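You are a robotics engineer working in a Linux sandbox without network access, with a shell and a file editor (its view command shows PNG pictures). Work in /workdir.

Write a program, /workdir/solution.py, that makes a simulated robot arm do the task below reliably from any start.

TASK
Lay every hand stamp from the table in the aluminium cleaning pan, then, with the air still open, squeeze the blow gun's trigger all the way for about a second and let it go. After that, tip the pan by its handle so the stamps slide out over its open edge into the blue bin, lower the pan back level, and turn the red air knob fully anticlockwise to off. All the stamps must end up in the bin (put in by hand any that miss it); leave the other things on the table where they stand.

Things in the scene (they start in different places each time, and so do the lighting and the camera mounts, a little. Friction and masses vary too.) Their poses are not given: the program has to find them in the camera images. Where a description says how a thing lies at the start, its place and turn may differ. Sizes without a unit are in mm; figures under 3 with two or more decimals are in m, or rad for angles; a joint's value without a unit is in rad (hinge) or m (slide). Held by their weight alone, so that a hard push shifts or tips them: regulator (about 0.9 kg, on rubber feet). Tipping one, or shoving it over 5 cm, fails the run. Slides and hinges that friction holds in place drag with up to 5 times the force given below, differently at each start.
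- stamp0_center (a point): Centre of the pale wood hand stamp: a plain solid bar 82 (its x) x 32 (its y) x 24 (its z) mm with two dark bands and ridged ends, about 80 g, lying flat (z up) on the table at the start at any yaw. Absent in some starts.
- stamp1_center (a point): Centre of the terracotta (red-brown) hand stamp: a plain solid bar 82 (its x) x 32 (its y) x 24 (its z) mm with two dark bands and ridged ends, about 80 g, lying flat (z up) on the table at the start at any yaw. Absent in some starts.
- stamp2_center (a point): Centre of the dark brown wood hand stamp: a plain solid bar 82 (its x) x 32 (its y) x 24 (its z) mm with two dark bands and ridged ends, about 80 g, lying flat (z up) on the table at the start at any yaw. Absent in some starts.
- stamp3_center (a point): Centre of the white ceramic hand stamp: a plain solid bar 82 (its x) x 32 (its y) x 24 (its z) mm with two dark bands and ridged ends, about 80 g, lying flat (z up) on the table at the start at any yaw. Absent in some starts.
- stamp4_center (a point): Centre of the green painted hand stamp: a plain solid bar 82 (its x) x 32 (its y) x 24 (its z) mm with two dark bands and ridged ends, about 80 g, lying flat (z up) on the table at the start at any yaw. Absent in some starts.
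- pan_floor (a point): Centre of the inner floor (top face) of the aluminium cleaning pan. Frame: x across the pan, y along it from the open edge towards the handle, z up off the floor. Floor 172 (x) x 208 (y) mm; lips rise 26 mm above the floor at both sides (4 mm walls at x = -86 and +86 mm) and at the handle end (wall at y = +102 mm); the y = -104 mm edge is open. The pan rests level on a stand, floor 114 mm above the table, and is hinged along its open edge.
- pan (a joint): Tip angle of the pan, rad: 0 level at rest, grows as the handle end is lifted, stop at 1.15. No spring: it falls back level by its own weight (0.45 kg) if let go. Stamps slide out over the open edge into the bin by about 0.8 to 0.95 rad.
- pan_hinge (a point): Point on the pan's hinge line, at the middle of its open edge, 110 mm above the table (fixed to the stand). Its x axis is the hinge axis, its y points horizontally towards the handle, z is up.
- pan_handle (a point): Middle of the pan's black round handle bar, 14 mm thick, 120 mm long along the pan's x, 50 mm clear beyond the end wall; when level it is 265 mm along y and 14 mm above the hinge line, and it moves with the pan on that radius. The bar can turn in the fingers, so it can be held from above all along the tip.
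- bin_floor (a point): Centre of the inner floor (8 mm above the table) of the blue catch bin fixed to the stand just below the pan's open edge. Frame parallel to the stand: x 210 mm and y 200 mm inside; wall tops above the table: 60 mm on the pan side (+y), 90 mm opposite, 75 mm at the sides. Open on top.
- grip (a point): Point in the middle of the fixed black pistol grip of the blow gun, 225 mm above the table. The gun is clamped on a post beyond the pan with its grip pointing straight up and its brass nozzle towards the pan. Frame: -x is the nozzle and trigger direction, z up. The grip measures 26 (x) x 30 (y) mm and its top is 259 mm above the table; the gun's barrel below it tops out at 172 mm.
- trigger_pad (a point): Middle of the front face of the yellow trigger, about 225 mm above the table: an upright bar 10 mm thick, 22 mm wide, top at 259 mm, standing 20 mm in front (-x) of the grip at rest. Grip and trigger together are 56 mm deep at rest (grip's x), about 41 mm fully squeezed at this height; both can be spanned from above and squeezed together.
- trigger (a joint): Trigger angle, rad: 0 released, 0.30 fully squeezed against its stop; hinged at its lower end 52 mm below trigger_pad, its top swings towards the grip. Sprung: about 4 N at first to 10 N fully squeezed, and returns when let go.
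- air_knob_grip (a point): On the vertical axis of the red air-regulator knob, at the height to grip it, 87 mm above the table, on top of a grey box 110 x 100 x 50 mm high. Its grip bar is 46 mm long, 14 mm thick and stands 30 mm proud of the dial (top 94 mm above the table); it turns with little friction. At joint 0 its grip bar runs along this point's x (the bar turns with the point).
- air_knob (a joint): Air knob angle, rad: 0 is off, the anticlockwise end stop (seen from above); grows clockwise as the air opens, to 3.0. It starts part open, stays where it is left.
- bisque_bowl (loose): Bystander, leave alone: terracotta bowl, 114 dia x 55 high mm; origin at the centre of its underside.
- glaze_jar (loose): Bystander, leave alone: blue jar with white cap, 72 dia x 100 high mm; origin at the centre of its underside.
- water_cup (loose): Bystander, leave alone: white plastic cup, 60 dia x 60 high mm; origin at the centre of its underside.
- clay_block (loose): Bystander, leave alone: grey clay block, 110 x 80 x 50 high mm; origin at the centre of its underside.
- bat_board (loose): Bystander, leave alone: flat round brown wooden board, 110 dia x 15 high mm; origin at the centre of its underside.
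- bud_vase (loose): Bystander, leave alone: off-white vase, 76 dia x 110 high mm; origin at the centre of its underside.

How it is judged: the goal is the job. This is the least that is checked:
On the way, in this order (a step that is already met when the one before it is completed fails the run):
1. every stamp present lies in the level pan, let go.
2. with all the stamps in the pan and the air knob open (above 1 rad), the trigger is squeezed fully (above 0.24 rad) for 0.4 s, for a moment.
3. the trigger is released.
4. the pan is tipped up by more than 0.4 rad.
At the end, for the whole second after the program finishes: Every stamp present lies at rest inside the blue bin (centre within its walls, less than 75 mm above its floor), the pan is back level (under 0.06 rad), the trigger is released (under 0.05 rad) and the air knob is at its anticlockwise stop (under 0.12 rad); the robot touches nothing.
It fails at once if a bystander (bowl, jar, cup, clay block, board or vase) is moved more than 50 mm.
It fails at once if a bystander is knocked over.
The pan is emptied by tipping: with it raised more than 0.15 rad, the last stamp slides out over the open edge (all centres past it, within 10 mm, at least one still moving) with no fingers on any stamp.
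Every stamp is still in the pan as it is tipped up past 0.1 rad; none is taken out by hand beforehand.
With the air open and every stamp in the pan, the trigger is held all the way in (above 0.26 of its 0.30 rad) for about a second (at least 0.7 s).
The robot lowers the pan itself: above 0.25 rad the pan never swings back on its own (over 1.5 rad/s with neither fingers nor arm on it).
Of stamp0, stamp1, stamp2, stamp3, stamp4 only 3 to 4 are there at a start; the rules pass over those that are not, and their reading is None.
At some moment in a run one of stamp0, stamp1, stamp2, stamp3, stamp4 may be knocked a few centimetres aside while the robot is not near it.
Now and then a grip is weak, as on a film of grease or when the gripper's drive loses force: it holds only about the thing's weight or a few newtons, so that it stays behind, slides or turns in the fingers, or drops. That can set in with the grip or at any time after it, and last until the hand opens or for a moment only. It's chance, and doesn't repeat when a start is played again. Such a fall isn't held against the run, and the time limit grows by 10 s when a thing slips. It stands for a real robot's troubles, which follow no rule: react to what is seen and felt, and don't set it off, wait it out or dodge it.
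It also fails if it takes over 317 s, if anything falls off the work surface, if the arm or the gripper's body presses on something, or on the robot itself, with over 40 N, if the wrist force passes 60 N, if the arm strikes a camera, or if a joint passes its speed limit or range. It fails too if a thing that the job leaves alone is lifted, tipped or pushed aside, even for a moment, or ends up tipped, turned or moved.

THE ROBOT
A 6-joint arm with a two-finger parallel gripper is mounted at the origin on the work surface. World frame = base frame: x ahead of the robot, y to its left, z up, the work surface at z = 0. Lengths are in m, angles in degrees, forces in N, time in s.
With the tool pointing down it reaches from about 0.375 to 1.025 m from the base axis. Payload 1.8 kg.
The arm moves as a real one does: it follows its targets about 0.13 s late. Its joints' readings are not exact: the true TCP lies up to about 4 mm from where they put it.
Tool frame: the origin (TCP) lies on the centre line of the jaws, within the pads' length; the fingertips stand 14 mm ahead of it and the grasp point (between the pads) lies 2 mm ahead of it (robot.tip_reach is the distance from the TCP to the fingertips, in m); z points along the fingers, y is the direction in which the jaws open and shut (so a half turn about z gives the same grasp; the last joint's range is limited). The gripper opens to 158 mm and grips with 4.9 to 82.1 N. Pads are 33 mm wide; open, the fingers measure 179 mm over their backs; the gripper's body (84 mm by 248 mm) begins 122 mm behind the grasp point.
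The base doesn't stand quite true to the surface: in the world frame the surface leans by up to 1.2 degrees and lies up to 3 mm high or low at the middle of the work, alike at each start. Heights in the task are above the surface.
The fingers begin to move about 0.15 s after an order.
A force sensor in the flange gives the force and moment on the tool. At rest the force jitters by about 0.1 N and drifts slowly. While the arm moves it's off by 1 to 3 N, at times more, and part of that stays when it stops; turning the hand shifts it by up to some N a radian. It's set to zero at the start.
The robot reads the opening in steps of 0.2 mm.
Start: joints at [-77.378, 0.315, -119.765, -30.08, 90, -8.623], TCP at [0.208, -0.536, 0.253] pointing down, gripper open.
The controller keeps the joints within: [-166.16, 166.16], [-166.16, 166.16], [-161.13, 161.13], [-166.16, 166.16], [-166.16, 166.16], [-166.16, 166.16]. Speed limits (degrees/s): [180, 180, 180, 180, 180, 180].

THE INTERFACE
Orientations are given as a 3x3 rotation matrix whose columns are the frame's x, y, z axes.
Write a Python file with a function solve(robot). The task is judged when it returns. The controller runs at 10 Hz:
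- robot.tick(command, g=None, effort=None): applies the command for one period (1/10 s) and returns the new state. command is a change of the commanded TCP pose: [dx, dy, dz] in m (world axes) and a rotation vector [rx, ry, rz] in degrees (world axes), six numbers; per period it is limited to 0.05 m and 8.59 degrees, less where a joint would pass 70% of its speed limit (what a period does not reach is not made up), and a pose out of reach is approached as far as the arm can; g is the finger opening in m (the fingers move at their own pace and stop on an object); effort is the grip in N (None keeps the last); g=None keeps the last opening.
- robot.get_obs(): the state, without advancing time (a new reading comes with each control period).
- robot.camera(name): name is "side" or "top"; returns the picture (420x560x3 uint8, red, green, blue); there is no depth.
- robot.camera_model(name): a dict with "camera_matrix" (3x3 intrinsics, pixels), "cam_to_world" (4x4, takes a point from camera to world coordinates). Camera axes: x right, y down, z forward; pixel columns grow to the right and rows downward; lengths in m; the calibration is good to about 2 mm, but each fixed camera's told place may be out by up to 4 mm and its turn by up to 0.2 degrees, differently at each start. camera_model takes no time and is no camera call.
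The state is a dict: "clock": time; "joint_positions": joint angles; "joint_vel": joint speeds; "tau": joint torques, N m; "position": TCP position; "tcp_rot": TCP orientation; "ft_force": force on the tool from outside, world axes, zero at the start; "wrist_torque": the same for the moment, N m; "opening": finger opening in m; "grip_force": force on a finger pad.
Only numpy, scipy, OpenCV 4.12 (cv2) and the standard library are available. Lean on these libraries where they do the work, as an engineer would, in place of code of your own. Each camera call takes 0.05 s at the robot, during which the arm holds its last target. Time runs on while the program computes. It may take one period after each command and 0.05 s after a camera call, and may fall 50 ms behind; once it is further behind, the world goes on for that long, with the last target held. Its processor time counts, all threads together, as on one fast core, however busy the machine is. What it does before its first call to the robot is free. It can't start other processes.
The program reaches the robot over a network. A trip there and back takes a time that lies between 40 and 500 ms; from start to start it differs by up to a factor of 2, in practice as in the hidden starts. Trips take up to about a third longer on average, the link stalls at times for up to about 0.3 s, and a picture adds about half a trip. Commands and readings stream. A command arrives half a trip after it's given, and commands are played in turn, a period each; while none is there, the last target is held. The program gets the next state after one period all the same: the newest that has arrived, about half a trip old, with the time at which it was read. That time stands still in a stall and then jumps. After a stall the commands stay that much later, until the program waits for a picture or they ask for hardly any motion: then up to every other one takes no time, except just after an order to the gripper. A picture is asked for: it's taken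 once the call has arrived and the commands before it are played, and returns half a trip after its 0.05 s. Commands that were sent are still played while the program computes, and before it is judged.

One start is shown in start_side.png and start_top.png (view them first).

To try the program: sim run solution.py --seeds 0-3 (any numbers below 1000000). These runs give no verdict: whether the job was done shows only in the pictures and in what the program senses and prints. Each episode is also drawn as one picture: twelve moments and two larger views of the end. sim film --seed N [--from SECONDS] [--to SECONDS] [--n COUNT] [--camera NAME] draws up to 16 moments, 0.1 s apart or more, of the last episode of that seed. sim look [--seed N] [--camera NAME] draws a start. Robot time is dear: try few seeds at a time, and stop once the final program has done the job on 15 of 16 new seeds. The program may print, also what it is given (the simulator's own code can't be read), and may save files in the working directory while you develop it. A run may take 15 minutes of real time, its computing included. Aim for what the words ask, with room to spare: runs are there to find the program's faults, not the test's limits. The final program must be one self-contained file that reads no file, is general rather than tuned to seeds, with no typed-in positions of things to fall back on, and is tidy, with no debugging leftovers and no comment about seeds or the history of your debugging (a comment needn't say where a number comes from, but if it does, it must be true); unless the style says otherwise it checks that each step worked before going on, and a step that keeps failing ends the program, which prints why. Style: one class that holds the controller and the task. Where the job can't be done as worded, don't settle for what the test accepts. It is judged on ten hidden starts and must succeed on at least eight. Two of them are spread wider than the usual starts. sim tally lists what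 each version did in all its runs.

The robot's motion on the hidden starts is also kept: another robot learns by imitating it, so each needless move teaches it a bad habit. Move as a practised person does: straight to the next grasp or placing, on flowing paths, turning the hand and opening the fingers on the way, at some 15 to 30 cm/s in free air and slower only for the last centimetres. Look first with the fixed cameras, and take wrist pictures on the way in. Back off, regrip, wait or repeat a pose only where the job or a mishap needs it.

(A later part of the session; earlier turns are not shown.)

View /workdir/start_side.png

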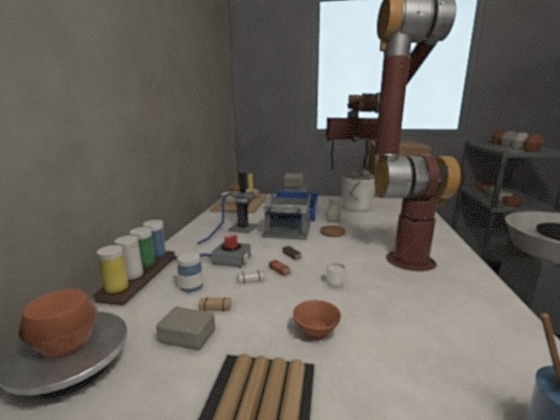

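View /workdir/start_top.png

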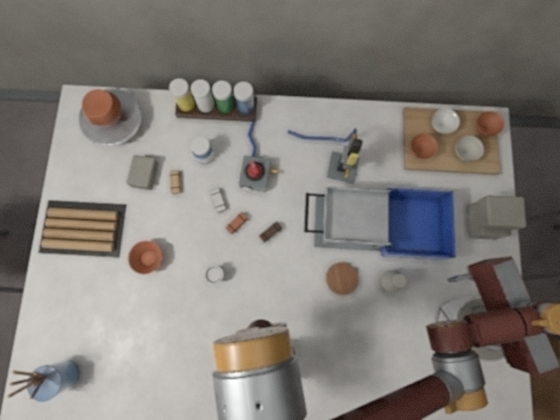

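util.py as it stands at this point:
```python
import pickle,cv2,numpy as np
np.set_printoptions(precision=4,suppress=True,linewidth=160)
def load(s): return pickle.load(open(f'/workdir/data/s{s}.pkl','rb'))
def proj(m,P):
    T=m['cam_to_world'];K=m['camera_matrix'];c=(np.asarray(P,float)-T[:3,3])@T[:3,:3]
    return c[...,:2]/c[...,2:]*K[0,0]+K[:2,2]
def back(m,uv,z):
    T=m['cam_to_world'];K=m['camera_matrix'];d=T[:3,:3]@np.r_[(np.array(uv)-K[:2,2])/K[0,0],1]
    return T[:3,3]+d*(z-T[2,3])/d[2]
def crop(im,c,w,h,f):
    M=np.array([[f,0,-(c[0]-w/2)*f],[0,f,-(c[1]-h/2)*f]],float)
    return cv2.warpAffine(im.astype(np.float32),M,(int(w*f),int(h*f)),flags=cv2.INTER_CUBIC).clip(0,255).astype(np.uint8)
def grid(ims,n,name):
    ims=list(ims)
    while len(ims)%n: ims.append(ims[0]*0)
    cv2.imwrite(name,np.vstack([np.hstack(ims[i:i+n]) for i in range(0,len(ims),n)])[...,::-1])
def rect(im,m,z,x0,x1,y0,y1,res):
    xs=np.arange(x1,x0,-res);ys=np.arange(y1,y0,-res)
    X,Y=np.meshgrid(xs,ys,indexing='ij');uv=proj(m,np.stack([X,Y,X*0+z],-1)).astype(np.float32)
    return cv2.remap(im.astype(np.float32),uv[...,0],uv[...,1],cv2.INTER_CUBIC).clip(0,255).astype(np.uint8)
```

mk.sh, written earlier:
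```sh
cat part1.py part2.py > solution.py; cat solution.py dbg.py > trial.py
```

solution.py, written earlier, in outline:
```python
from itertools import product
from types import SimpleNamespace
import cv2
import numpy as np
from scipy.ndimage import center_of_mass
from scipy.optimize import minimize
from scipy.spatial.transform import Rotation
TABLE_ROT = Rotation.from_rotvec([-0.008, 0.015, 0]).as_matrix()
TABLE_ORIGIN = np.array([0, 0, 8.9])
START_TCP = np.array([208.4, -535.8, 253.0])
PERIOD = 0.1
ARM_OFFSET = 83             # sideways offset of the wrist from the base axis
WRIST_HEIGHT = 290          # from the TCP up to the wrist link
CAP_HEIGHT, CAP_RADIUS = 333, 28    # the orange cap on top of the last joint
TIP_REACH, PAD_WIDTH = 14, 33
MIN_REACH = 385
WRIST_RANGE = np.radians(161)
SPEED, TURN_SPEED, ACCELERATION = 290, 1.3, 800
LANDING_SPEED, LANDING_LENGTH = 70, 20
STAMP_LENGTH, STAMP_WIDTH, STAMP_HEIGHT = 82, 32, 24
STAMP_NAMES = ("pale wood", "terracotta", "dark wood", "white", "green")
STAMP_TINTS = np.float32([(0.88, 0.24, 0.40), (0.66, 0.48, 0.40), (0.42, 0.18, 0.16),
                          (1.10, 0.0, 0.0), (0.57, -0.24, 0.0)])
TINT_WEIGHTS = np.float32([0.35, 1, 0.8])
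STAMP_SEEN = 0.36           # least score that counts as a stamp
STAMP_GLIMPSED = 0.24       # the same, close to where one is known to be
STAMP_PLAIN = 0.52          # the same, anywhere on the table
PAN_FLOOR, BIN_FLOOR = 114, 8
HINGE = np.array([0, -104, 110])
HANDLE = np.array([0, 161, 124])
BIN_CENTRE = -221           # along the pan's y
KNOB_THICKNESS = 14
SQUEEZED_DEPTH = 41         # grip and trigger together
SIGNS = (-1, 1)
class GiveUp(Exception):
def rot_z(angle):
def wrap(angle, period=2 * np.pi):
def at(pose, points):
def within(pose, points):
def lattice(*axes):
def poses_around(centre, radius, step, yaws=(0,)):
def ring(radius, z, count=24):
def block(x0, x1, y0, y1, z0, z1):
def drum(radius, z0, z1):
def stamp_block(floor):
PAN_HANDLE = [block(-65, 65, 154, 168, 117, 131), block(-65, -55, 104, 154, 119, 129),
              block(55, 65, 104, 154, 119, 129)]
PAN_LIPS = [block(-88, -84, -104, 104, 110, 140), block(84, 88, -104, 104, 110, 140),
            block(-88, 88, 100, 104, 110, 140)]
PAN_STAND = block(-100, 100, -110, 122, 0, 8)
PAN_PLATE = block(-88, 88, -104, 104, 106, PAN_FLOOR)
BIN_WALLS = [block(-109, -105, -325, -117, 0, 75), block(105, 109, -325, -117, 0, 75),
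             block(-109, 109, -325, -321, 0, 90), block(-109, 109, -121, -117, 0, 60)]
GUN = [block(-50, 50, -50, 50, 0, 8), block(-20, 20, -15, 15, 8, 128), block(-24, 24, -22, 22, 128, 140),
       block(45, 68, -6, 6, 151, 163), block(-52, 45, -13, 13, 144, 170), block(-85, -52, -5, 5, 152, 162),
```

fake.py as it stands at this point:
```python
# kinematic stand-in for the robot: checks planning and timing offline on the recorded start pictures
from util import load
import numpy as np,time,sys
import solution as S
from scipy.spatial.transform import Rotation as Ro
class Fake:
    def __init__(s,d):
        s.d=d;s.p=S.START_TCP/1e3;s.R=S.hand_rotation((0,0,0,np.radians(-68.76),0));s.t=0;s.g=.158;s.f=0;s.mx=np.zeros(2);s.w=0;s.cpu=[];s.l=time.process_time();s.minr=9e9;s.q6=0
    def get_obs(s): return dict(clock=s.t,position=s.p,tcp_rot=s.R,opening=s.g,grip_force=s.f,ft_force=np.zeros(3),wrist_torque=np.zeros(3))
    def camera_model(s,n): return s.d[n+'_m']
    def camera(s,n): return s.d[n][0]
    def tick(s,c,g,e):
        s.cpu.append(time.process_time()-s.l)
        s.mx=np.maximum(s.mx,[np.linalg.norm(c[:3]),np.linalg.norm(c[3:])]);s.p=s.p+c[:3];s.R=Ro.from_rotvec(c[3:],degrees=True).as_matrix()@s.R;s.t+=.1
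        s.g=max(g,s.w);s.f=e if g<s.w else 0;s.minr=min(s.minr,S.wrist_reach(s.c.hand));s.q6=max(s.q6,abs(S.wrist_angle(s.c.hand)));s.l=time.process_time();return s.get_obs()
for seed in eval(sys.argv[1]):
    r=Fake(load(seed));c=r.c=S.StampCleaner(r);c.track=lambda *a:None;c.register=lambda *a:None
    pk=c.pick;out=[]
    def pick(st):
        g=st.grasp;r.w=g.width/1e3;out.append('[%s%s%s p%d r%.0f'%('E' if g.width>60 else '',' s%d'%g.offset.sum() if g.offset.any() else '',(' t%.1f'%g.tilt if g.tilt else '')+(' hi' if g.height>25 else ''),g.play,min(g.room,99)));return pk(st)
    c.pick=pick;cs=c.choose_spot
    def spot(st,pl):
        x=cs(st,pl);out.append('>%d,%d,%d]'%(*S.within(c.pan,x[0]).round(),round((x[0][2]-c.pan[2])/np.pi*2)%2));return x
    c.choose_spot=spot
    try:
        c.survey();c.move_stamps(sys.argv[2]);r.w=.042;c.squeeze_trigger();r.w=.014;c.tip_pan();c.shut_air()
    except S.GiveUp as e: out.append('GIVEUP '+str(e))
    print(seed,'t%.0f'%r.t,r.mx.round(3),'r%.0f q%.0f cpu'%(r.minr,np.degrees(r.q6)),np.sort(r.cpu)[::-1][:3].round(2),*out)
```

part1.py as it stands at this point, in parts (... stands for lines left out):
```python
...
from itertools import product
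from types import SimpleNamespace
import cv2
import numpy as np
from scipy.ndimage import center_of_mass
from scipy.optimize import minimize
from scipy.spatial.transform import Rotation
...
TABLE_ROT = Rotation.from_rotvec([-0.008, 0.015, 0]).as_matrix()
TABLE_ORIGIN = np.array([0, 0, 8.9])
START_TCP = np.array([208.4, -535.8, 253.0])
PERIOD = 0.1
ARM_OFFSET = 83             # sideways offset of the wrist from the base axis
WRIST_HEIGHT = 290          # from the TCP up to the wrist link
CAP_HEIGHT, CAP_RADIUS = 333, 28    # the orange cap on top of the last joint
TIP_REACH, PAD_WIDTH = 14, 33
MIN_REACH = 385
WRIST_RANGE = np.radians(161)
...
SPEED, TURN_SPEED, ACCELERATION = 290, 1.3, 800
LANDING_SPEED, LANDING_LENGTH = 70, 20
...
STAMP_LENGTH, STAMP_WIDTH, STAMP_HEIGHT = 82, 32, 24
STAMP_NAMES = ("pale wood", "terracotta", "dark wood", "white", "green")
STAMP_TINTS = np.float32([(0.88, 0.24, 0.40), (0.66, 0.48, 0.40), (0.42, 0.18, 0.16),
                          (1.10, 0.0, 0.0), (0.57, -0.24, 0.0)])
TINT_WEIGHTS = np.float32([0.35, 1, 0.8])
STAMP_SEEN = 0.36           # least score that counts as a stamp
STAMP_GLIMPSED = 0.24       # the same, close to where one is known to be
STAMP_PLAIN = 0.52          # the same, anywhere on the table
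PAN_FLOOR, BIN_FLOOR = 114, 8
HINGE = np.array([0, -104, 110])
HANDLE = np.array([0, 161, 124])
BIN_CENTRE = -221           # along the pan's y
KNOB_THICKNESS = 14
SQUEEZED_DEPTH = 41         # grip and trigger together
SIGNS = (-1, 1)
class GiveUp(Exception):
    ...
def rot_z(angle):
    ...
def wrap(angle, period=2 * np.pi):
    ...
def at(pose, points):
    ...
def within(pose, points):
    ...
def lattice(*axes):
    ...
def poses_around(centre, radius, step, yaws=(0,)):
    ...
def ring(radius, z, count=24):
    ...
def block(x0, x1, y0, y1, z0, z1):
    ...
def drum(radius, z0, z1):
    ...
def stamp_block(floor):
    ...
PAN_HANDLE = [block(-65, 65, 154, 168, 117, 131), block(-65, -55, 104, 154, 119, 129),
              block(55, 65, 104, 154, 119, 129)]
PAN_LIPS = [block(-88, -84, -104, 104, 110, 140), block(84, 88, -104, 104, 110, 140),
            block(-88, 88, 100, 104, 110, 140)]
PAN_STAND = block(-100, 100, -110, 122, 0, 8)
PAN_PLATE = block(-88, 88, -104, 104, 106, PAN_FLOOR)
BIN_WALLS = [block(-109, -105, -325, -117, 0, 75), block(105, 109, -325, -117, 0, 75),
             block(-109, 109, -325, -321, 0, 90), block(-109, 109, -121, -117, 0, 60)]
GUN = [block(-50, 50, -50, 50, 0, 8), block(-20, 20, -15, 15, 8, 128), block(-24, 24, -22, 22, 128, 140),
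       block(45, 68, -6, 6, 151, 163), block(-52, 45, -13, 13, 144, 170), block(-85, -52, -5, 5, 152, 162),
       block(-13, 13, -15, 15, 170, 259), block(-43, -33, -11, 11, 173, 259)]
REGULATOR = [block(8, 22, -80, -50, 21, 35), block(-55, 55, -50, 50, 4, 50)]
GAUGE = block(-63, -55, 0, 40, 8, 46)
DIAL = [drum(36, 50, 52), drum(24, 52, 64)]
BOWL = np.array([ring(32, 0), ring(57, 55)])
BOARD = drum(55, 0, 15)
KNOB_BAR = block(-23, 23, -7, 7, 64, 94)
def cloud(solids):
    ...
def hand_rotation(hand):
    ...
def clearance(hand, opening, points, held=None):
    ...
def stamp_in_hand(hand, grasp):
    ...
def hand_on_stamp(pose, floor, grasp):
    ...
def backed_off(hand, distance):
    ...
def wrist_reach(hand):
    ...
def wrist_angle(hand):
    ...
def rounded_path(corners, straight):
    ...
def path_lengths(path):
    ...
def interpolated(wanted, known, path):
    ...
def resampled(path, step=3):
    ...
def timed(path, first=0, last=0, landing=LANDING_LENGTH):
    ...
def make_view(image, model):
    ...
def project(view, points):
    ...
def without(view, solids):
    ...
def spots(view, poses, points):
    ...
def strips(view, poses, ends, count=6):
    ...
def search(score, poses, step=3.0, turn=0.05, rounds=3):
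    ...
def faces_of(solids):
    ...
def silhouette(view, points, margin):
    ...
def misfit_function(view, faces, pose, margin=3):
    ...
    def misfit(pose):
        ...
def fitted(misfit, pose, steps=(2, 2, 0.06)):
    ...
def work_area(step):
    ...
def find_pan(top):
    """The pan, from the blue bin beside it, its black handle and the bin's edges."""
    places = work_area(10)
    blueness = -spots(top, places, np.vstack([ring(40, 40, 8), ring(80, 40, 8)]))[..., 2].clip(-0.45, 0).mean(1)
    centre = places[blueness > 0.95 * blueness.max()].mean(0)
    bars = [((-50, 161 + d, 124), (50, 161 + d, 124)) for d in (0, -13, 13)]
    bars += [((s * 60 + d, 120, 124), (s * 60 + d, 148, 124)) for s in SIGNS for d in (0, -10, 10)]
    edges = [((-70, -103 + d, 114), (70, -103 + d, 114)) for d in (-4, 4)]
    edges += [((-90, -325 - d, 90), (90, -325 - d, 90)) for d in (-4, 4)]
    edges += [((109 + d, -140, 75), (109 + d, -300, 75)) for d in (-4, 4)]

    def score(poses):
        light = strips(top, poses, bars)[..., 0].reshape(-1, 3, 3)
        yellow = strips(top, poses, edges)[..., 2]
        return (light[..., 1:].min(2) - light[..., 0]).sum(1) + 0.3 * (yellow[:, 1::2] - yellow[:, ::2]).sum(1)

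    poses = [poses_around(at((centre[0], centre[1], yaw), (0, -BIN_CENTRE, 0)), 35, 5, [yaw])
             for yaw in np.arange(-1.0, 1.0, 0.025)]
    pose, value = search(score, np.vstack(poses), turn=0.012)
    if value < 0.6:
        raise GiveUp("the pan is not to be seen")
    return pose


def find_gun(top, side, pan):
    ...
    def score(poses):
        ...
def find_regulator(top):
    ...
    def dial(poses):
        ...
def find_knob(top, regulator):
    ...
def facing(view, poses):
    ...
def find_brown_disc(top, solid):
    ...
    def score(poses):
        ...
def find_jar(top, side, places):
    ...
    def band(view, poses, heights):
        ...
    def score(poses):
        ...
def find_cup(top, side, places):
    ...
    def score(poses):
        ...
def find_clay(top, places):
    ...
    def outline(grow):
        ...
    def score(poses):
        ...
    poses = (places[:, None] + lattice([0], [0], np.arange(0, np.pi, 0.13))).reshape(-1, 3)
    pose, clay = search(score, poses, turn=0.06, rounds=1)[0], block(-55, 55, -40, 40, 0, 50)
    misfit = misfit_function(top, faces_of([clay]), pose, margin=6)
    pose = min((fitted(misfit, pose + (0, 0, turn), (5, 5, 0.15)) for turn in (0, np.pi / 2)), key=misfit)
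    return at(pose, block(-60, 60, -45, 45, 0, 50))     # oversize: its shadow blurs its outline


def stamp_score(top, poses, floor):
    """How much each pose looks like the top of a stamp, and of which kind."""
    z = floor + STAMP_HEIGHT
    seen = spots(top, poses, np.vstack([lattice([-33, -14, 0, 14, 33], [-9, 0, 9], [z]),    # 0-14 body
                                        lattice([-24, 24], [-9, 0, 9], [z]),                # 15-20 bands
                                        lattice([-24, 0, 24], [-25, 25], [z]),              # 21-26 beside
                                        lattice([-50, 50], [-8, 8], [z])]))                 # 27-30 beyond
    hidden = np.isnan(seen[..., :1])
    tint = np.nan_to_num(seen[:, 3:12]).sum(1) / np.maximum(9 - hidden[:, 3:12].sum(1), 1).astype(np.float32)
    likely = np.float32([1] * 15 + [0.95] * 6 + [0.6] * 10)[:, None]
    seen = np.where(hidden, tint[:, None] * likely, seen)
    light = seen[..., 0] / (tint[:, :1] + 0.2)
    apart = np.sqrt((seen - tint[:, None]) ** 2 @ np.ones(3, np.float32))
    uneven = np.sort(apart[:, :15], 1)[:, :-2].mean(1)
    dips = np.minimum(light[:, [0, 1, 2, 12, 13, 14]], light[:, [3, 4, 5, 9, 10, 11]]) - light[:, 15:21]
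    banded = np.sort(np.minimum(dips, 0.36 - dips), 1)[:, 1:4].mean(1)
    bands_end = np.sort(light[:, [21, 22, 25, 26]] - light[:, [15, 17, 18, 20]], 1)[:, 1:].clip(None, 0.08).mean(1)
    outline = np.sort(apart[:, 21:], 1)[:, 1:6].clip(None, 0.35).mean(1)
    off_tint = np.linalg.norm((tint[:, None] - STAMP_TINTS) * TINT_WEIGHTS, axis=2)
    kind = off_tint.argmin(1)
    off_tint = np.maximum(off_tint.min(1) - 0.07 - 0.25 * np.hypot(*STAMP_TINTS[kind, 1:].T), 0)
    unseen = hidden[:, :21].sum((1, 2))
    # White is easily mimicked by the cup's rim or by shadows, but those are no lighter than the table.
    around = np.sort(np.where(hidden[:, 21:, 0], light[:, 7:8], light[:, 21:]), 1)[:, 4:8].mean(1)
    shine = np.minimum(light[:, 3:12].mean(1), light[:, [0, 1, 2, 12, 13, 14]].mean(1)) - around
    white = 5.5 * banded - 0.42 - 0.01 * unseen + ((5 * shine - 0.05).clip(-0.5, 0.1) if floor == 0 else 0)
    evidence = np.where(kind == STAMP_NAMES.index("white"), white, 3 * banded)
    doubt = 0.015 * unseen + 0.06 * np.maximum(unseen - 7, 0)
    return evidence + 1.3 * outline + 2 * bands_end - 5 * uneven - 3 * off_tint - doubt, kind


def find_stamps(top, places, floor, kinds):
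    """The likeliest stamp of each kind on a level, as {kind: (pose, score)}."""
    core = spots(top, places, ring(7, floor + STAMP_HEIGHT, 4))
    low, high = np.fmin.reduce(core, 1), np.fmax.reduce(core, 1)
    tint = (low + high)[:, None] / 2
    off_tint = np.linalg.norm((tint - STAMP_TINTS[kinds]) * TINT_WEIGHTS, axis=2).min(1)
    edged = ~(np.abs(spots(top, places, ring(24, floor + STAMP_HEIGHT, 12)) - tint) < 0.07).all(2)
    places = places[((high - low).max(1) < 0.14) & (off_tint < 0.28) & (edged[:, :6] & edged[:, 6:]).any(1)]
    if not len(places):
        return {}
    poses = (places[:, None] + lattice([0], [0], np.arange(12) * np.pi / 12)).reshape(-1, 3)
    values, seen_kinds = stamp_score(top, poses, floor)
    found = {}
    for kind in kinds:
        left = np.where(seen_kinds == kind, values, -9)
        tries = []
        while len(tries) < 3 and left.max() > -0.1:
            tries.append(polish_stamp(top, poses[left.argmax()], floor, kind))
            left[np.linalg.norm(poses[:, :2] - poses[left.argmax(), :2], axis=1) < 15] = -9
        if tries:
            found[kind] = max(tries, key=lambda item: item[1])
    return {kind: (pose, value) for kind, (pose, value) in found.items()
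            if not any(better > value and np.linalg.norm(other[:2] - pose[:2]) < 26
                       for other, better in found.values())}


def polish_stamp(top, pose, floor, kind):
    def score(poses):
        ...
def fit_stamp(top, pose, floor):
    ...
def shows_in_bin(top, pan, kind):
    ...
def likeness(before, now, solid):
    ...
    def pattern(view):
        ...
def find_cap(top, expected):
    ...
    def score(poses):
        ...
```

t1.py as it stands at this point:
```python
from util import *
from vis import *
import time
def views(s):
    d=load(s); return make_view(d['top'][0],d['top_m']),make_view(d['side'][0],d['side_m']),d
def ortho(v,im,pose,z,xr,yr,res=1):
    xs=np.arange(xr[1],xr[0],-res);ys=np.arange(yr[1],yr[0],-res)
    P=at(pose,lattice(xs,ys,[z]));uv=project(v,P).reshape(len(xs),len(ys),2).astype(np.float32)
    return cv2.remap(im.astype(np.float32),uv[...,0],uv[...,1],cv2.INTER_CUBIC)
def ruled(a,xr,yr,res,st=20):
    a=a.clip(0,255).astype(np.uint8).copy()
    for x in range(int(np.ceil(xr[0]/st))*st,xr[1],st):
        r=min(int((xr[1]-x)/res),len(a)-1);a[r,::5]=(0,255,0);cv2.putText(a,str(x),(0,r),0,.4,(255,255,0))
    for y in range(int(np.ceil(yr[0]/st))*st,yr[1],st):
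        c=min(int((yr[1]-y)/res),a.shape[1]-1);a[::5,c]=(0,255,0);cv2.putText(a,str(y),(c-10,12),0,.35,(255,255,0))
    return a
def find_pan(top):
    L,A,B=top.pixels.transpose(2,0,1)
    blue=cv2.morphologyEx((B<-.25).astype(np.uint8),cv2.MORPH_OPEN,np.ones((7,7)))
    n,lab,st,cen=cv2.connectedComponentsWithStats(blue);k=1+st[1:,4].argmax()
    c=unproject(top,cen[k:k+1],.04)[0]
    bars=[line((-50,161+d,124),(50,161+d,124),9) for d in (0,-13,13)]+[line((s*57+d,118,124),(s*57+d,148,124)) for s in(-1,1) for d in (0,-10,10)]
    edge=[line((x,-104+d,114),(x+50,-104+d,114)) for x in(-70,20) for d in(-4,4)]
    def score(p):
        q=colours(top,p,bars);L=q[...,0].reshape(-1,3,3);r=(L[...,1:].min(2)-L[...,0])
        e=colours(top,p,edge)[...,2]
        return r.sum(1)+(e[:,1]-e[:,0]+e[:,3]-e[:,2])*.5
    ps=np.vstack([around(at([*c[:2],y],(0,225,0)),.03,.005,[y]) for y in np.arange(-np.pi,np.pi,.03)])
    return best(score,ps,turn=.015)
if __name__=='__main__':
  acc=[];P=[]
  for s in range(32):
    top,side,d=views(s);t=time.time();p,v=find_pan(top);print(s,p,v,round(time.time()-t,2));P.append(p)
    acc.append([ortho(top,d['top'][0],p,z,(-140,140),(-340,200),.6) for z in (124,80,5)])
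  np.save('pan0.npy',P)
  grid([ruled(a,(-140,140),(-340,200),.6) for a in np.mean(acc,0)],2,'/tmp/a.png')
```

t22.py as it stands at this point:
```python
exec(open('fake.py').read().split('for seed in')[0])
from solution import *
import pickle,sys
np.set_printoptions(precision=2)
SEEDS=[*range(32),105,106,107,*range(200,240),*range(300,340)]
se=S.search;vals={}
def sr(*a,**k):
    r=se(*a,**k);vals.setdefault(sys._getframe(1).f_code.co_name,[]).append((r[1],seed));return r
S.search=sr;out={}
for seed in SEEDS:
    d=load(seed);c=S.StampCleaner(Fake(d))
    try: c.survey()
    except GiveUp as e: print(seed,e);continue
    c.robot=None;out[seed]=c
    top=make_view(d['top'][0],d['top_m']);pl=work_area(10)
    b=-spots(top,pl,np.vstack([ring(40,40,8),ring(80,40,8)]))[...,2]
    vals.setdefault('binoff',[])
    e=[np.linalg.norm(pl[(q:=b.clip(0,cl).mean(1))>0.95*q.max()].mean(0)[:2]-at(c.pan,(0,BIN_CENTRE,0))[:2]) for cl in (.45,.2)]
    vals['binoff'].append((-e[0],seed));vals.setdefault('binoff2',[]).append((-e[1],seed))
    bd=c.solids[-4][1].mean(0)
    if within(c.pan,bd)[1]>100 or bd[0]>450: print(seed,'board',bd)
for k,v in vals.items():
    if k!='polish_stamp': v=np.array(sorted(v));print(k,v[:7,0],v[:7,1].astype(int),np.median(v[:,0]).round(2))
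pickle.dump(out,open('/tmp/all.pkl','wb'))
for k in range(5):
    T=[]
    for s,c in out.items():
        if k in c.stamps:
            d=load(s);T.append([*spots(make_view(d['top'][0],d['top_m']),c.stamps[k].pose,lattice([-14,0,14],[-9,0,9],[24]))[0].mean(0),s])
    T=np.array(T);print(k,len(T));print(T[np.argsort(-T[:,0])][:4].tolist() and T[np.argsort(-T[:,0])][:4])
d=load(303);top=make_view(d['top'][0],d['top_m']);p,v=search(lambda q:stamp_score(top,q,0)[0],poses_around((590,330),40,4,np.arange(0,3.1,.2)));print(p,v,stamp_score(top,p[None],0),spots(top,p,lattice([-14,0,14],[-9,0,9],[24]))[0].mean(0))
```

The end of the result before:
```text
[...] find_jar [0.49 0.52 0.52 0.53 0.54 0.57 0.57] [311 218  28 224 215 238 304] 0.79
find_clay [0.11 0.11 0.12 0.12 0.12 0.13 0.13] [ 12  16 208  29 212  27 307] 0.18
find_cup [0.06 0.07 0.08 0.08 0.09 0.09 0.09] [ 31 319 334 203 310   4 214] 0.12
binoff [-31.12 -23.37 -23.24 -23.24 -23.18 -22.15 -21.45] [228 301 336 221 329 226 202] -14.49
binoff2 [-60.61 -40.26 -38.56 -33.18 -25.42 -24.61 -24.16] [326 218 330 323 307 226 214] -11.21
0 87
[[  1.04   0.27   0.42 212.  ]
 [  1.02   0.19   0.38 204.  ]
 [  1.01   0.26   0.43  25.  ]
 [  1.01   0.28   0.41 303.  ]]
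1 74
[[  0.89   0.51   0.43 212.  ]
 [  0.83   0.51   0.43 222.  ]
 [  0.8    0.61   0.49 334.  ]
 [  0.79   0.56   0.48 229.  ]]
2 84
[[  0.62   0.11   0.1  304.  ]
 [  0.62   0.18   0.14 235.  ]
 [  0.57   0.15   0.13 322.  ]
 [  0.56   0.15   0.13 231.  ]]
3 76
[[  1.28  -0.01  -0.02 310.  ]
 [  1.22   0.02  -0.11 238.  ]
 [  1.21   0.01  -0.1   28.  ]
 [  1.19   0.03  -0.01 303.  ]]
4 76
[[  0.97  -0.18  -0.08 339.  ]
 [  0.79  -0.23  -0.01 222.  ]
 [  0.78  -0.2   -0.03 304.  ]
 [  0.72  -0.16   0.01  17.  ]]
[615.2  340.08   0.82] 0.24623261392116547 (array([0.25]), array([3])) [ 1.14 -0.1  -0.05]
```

```bash
cd /workdir && export OPENBLAS_NUM_THREADS=1; sed -i 's/    if value < 0.6:/    if value < 0.3:/' part1.py; sh mk.sh; cat > t23.py <<'E'
exec(open('fake.py').read().split('for seed in')[0])
from solution import *
from util import crop,grid
import cv2,inspect,pickle
np.set_printoptions(precision=2)
src=inspect.getsource(stamp_score).replace("    return evidence","    print(dict(tint=tint[0],banded=banded[0],shine=shine[0],ev=evidence[0],outline=1.3*outline[0],bend=2*bands_end[0],uneven=5*uneven[0],off=3*off_tint[0],doubt=doubt[0],unseen=unseen[0]));print(light[0,:15].reshape(5,3).T)\n    return evidence").replace('stamp_score','dbg');exec(src)
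ims=[]
def draw(d,nm,P,solids,W=70,tag=''):
    Z=400/W;v=make_view(d[nm][0],d[nm+'_m']);u=project(v,np.array(P,float));a=crop(d[nm][0],u,W,W,Z)
    for s in solids: cv2.polylines(a,[cv2.convexHull(((project(v,s.reshape(-1,3))-u+W/2)*Z).round().astype(np.int32))],True,(255,0,0))
    cv2.putText(a,tag,(0,15),0,.6,(255,255,0),2);ims.append(cv2.resize(a,(400,400)))
for s in (333,220,219,315):
    d=load(s);c=S.StampCleaner(Fake(d));c.survey();draw(d,'top',at(c.pan,(0,30,120)),[at(c.pan,x[1:]) for x in PAN_HANDLE+PAN_LIPS],130,str(s))
d=load(303);top=make_view(d['top'][0],d['top_m']);p=fit_stamp(top,np.array([615.2,340.08,.82]),0);dbg(top,p[None],0)
d=load(330);c=S.StampCleaner(Fake(d));c.survey();top=make_view(d['top'][0],d['top_m']);side=make_view(d['side'][0],d['side_m'])
P=poses_around(at(c.pan,(70,165,0)),40,3,np.arange(0,3.1,.1));p,v=search(lambda q:stamp_score(side,q,0)[0],P);print(p,v);dbg(side,p[None],0)
b=c.bare(top,0);p2,v=search(lambda q:stamp_score(b,q,0)[0],poses_around(p,10,2,p[2]+np.arange(-.3,.3,.05)));print(p2,v);dbg(b,p2[None],0)
draw(d,'top',at(p,(0,0,24)),[],50);draw(d,'top',at(p,(0,0,24)),[at(p2,stamp_block(0))]+c.solids[:3],50);draw(d,'side',at(p,(0,0,24)),[at(p,stamp_block(0))])
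grid(ims,4,'/tmp/a.png')
E
python3 t23.py
```

View /tmp/a.png

```text
{'tint': array([ 1.14, -0.1 , -0.05], dtype=float32), 'banded': np.float32(0.108568646), 'shine': np.float32(0.02828443), 'ev': np.float64(0.26854972541332245), 'outline': np.float32(0.15693873), 'bend': np.float32(0.1472207), 'uneven': np.float32(0.2758204), 'off': np.float32(0.11310055), 'doubt': np.float64(0.0), 'unseen': np.int64(0)}
[[0.73 0.78 0.81 0.86 0.87]
 [0.78 0.84 0.87 0.92 0.93]
 [0.76 0.84 0.86 0.88 0.9 ]]
[568.93 108.71   0.02] -0.05653934180736542
{'tint': array([ 0.88, -0.01,  0.01], dtype=float32), 'banded': np.float32(0.06117298), 'shine': np.float32(0.027126849), 'ev': np.float64(0.002085641026496887), 'outline': np.float32(0.111141995), 'bend': np.float32(0.11714941), 'uneven': np.float32(0.26091242), 'off': np.float32(0.026003972), 'doubt': np.float64(0.0), 'unseen': np.int64(0)}
[[0.73 0.74 0.82 0.85 0.89]
 [0.76 0.77 0.87 0.82 0.77]
 [0.79 0.8  0.92 0.74 0.74]]
[573.53 102.11  -0.24] -0.777799710035324
{'tint': array([ 0.92, -0.  ,  0.01], dtype=float32), 'banded': np.float32(0.025194725), 'shine': np.float32(-0.03867066), 'ev': np.float64(-0.6347822850942612), 'outline': np.float32(0.1960394), 'bend': np.float32(0.15328874), 'uneven': np.float32(0.087345555), 'off': np.float32(0.0), 'doubt': np.float64(0.40499999999999997), 'unseen': np.int64(11)}
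[[0.82 0.82 0.82 0.82 0.82]
 [0.76 0.79 0.82 0.82 0.82]
 [0.83 0.86 0.91 0.73 0.86]]
```

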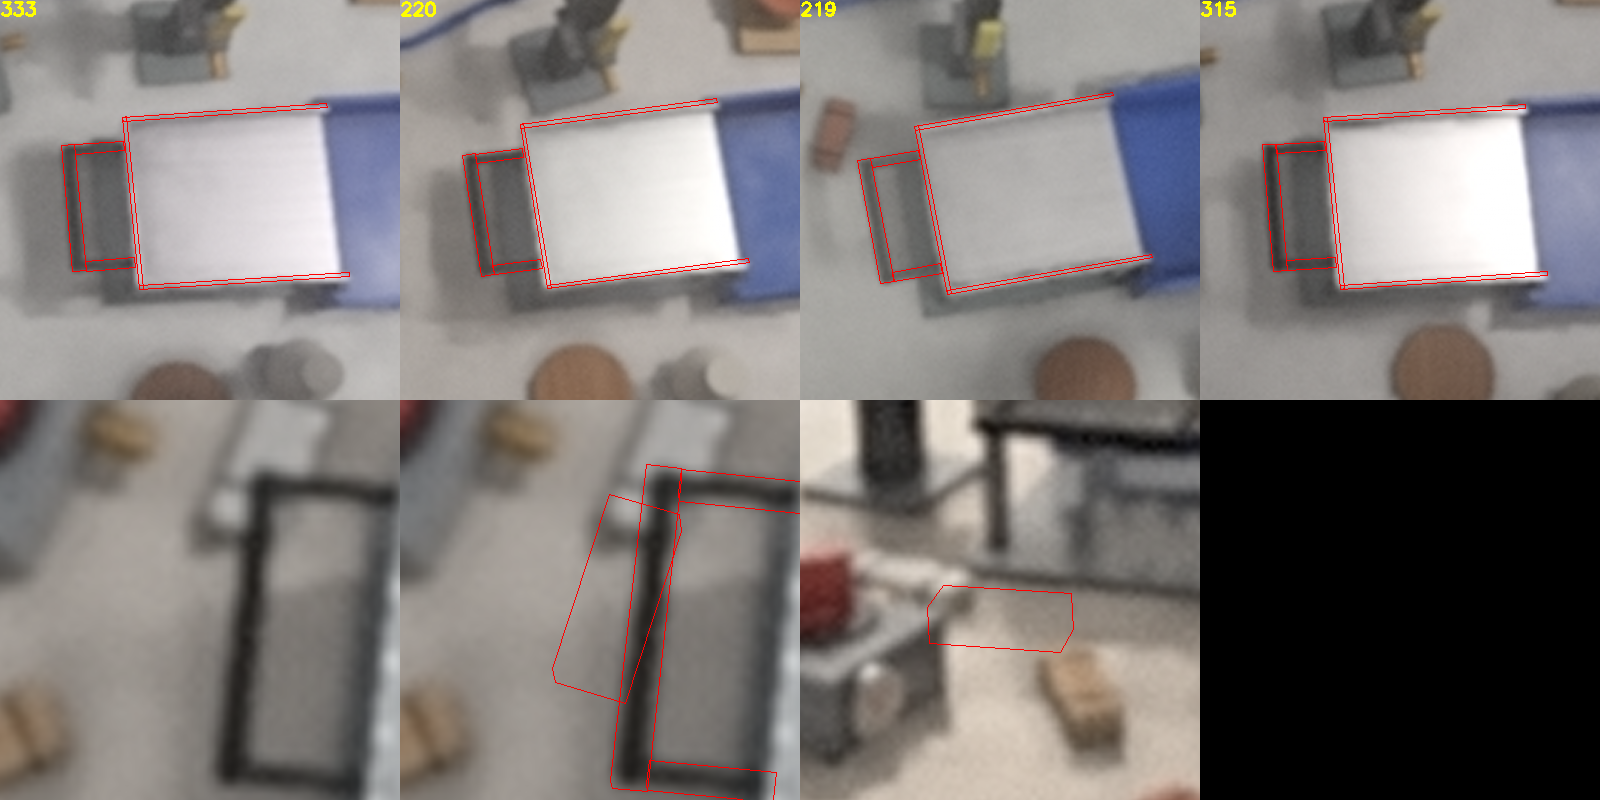

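```bash
cd /workdir && export OPENBLAS_NUM_THREADS=1; cat > bench.py <<'E'
# true stamps (plain, and with the handle's mask laid over them) against the best false candidates
exec(open('fake.py').read().split('for seed in')[0])
from solution import *
import pickle,sys
from multiprocessing import Pool
np.set_printoptions(precision=2)
ALL=pickle.load(open('/tmp/all.pkl','rb'))
EXTRA={303:(4,np.array([615.2,340.1,.82])),330:(3,np.array([622.,95,-.3]))}
def one(seed):
    c=ALL[seed];d=load(seed);top=make_view(d['top'][0],d['top_m']);rng=np.random.default_rng(seed)
    c.solids=c.solids[:-3];v=c.bare(top,0);true=[(k,s.pose) for k,s in c.stamps.items()]
    if seed in EXTRA: k,p=EXTRA[seed];true.append((k,fit_stamp(v,fit_stamp(v,p,0),0)))
    T=[];H=[]
    def best(v,p):
        pl=poses_around(p,10,5);r=find_stamps(v,pl,0,list(range(5)))
        r=[(val,np.linalg.norm(q[:2]-p[:2]),k) for k,(q,val) in r.items()];return max(r,default=(-1,0,-1))
    for k,p in true:
        T.append((seed,k,*best(v,p)))
        # hide a part as the handle would: bar passes 15..45 mm from the centre
        a=rng.uniform(0,6.28);z=124/top.eye[2];q=p[:2]+(top.eye[:2]-p[:2])*(100/(top.eye[2]-24))
        half=abs(41*np.sin(a-p[2]))+abs(16*np.cos(a-p[2]))
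        pose=np.r_[at(np.r_[q,a],(rng.uniform(-75,75),-161-rng.uniform(half-14,half+4),0))[:2],a]
        H.append((seed,k,*best(without(v,[at(pose,s) for s in PAN_HANDLE]),p)))
    v=without(v,[at(p,stamp_block(0)) for k,p in true]);pl=work_area(5);pl=pl[within(c.pan,pl)[:,1]>50]
    F=[(seed,k,val,*within(c.pan,q)) for k,(q,val) in find_stamps(v,pl,0,list(range(5))).items()]
    return T,H,F
if __name__=='__main__':
    with Pool(4) as P: R=P.map(one,list(ALL))
    T,H,F=(np.array(sum((r[i] for r in R),[])) for i in range(3))
    print('true low');print(T[np.argsort(T[:,2])][:10])
    for k in range(5): h=H[H[:,1]==k];print('hidden kind',k,np.percentile(h[:,2],[2,5,10,25,50]),'miss@.33 %.2f'%(h[:,2]<.33).mean(),'err',np.percentile(h[:,3],[90,99]))
    print('false high');print(F[np.argsort(-F[:,2])][:14])
E
nproc; time python3 bench.py
```

```text
4
true low
[[330.     3.    -1.     0.    -1.  ]
 [303.     4.     0.25   1.2    3.  ]
 [311.     1.     0.29   1.99   1.  ]
 [237.     4.     0.39   2.25   4.  ]
 [ 15.     2.     0.45   0.52   2.  ]
 [224.     3.     0.45   0.72   3.  ]
 [336.     3.     0.45   1.71   3.  ]
 [339.     4.     0.5    1.68   4.  ]
 [313.     2.     0.5    4.42   2.  ]
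 [321.     3.     0.52   1.51   3.  ]]
hidden kind 0 [0.43 0.49 0.51 0.64 0.78] miss@.33 0.02 err [3.48 5.83]
hidden kind 1 [0.1  0.26 0.38 0.6  0.68] miss@.33 0.08 err [3.74 7.18]
hidden kind 2 [-1.    0.28  0.34  0.5   0.62] miss@.33 0.11 err [4.66 9.39]
hidden kind 3 [-1.   -1.   -0.22  0.54  0.65] miss@.33 0.14 err [3.8  5.59]
hidden kind 4 [-1.    0.31  0.46  0.61  0.76] miss@.33 0.06 err [4.29 7.39]
false high
[[ 339.      3.      0.31 -140.47  413.23]
 [ 316.      3.      0.3  -185.44  471.02]
 [ 223.      2.      0.29  257.19  784.29]
 [ 202.      3.      0.29 -153.6   469.92]
 [  22.      4.      0.27  158.44   62.98]
 [ 204.      2.      0.27   81.14  584.7 ]
 [ 329.      2.      0.27   57.72  781.3 ]
 [ 320.      1.      0.26  414.93  873.21]
 [  10.      2.      0.26  -33.88  680.49]
 [ 206.      2.      0.26   16.27  799.66]
 [  19.      0.      0.26 -142.64  731.6 ]
 [ 325.      3.      0.25   95.07  285.86]
 [ 307.      2.      0.25  -13.4   804.11]
 [  25.      3.      0.25 -165.2   336.52]]

real	0m10.588s
user	0m31.366s
sys	0m2.312s
```

```bash
cd /workdir && export OPENBLAS_NUM_THREADS=1; sed '/^for s in (333/,$d' t23.py > t24.py; cat >> t24.py <<'E'
A=pickle.load(open('/tmp/all.pkl','rb'))
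for s,p in ((330,np.array([622.,95,-.3])),(311,A[311].stamps[1].pose),(237,A[237].stamps[4].pose),(224,A[224].stamps[3].pose),(336,A[336].stamps[3].pose)):
    c=A[s];d=load(s);top=make_view(d['top'][0],d['top_m']);b=c.bare(top,0)
    p=fit_stamp(b,fit_stamp(b,p,0),0);print(s,p,stamp_score(b,p[None],0));dbg(b,p[None],0)
    d['top'][0][np.isnan(b.pixels[...,0])]//=3;draw(d,'top',at(p,(0,0,24)),[at(p,stamp_block(0)[1:])],50)
grid(ims,5,'/tmp/a.png')
E
python3 t24.py | sed 's/np.float[0-9]*//g'
```

View /tmp/a.png

```text
330 [621.9   95.56  -0.23] (array([-1.6]), array([3]))
{'tint': array([ 0.81, -0.01, -0.01], dtype=float32), 'banded': (-0.08096353), 'shine': (-0.18241054), 'ev': (-1.4552994036674498), 'outline': (0.2578386), 'bend': (0.039693255), 'uneven': (0.086080514), 'off': (0.10094733), 'doubt': (0.255), 'unseen': np.int64(9)}
[[0.8  0.8  0.8  0.8  1.1 ]
 [0.8  0.8  0.8  0.8  1.04]
 [0.76 0.84 0.75 0.82 0.86]]
311 [436.41  29.34   1.6 ] (array([0.15]), array([1]))
{'tint': array([0.71, 0.5 , 0.4 ], dtype=float32), 'banded': (0.043462437), 'shine': (-0.15583426), 'ev': (0.1303873062133789), 'outline': (0.45499998), 'bend': (-0.07551535), 'uneven': (0.27370057), 'off': (0.0), 'doubt': (0.09), 'unseen': np.int64(6)}
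[[0.78 0.78 0.79 0.76 0.64]
 [0.78 0.78 0.79 0.79 0.63]
 [0.78 0.76 0.79 0.78 0.63]]
237 [460.6  105.51   2.86] (array([0.03]), array([4]))
{'tint': array([ 0.35, -0.15,  0.01], dtype=float32), 'banded': (0.031965196), 'shine': (-0.5740719), 'ev': (0.09589558839797974), 'outline': (0.28548184), 'bend': (0.16), 'uneven': (0.033763126), 'off': (0.0), 'doubt': (0.48), 'unseen': np.int64(12)}
[[0.64 0.66 0.62 0.64 0.75]
 [0.64 0.64 0.64 0.64 0.63]
 [0.64 0.64 0.64 0.64 0.62]]
224 [484.26 464.69   2.02] (array([0.45]), array([3]))
{'tint': array([ 1.13,  0.03, -0.06], dtype=float32), 'banded': (0.15315713), 'shine': (0.10979998), 'ev': (0.5223642066121101), 'outline': (0.2651075), 'bend': (-0.2452116), 'uneven': (0.094283454), 'off': (0.0), 'doubt': (0.0), 'unseen': np.int64(0)}
[[0.87 0.87 0.85 0.85 0.83]
 [0.88 0.87 0.85 0.84 0.83]
 [0.85 0.84 0.83 0.84 0.82]]
336 [461.18 212.35   1.56] (array([0.43]), array([3]))
{'tint': array([1.01, 0.03, 0.05], dtype=float32), 'banded': (0.14185494), 'shine': (0.019527733), 'ev': (0.4078408293426037), 'outline': (0.07499629), 'bend': (0.024171531), 'uneven': (0.07531121), 'off': (0.0), 'doubt': (0.0), 'unseen': np.int64(0)}
[[0.84 0.84 0.84 0.85 0.84]
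 [0.83 0.84 0.83 0.85 0.84]
 [0.79 0.81 0.81 0.83 0.8 ]]
```

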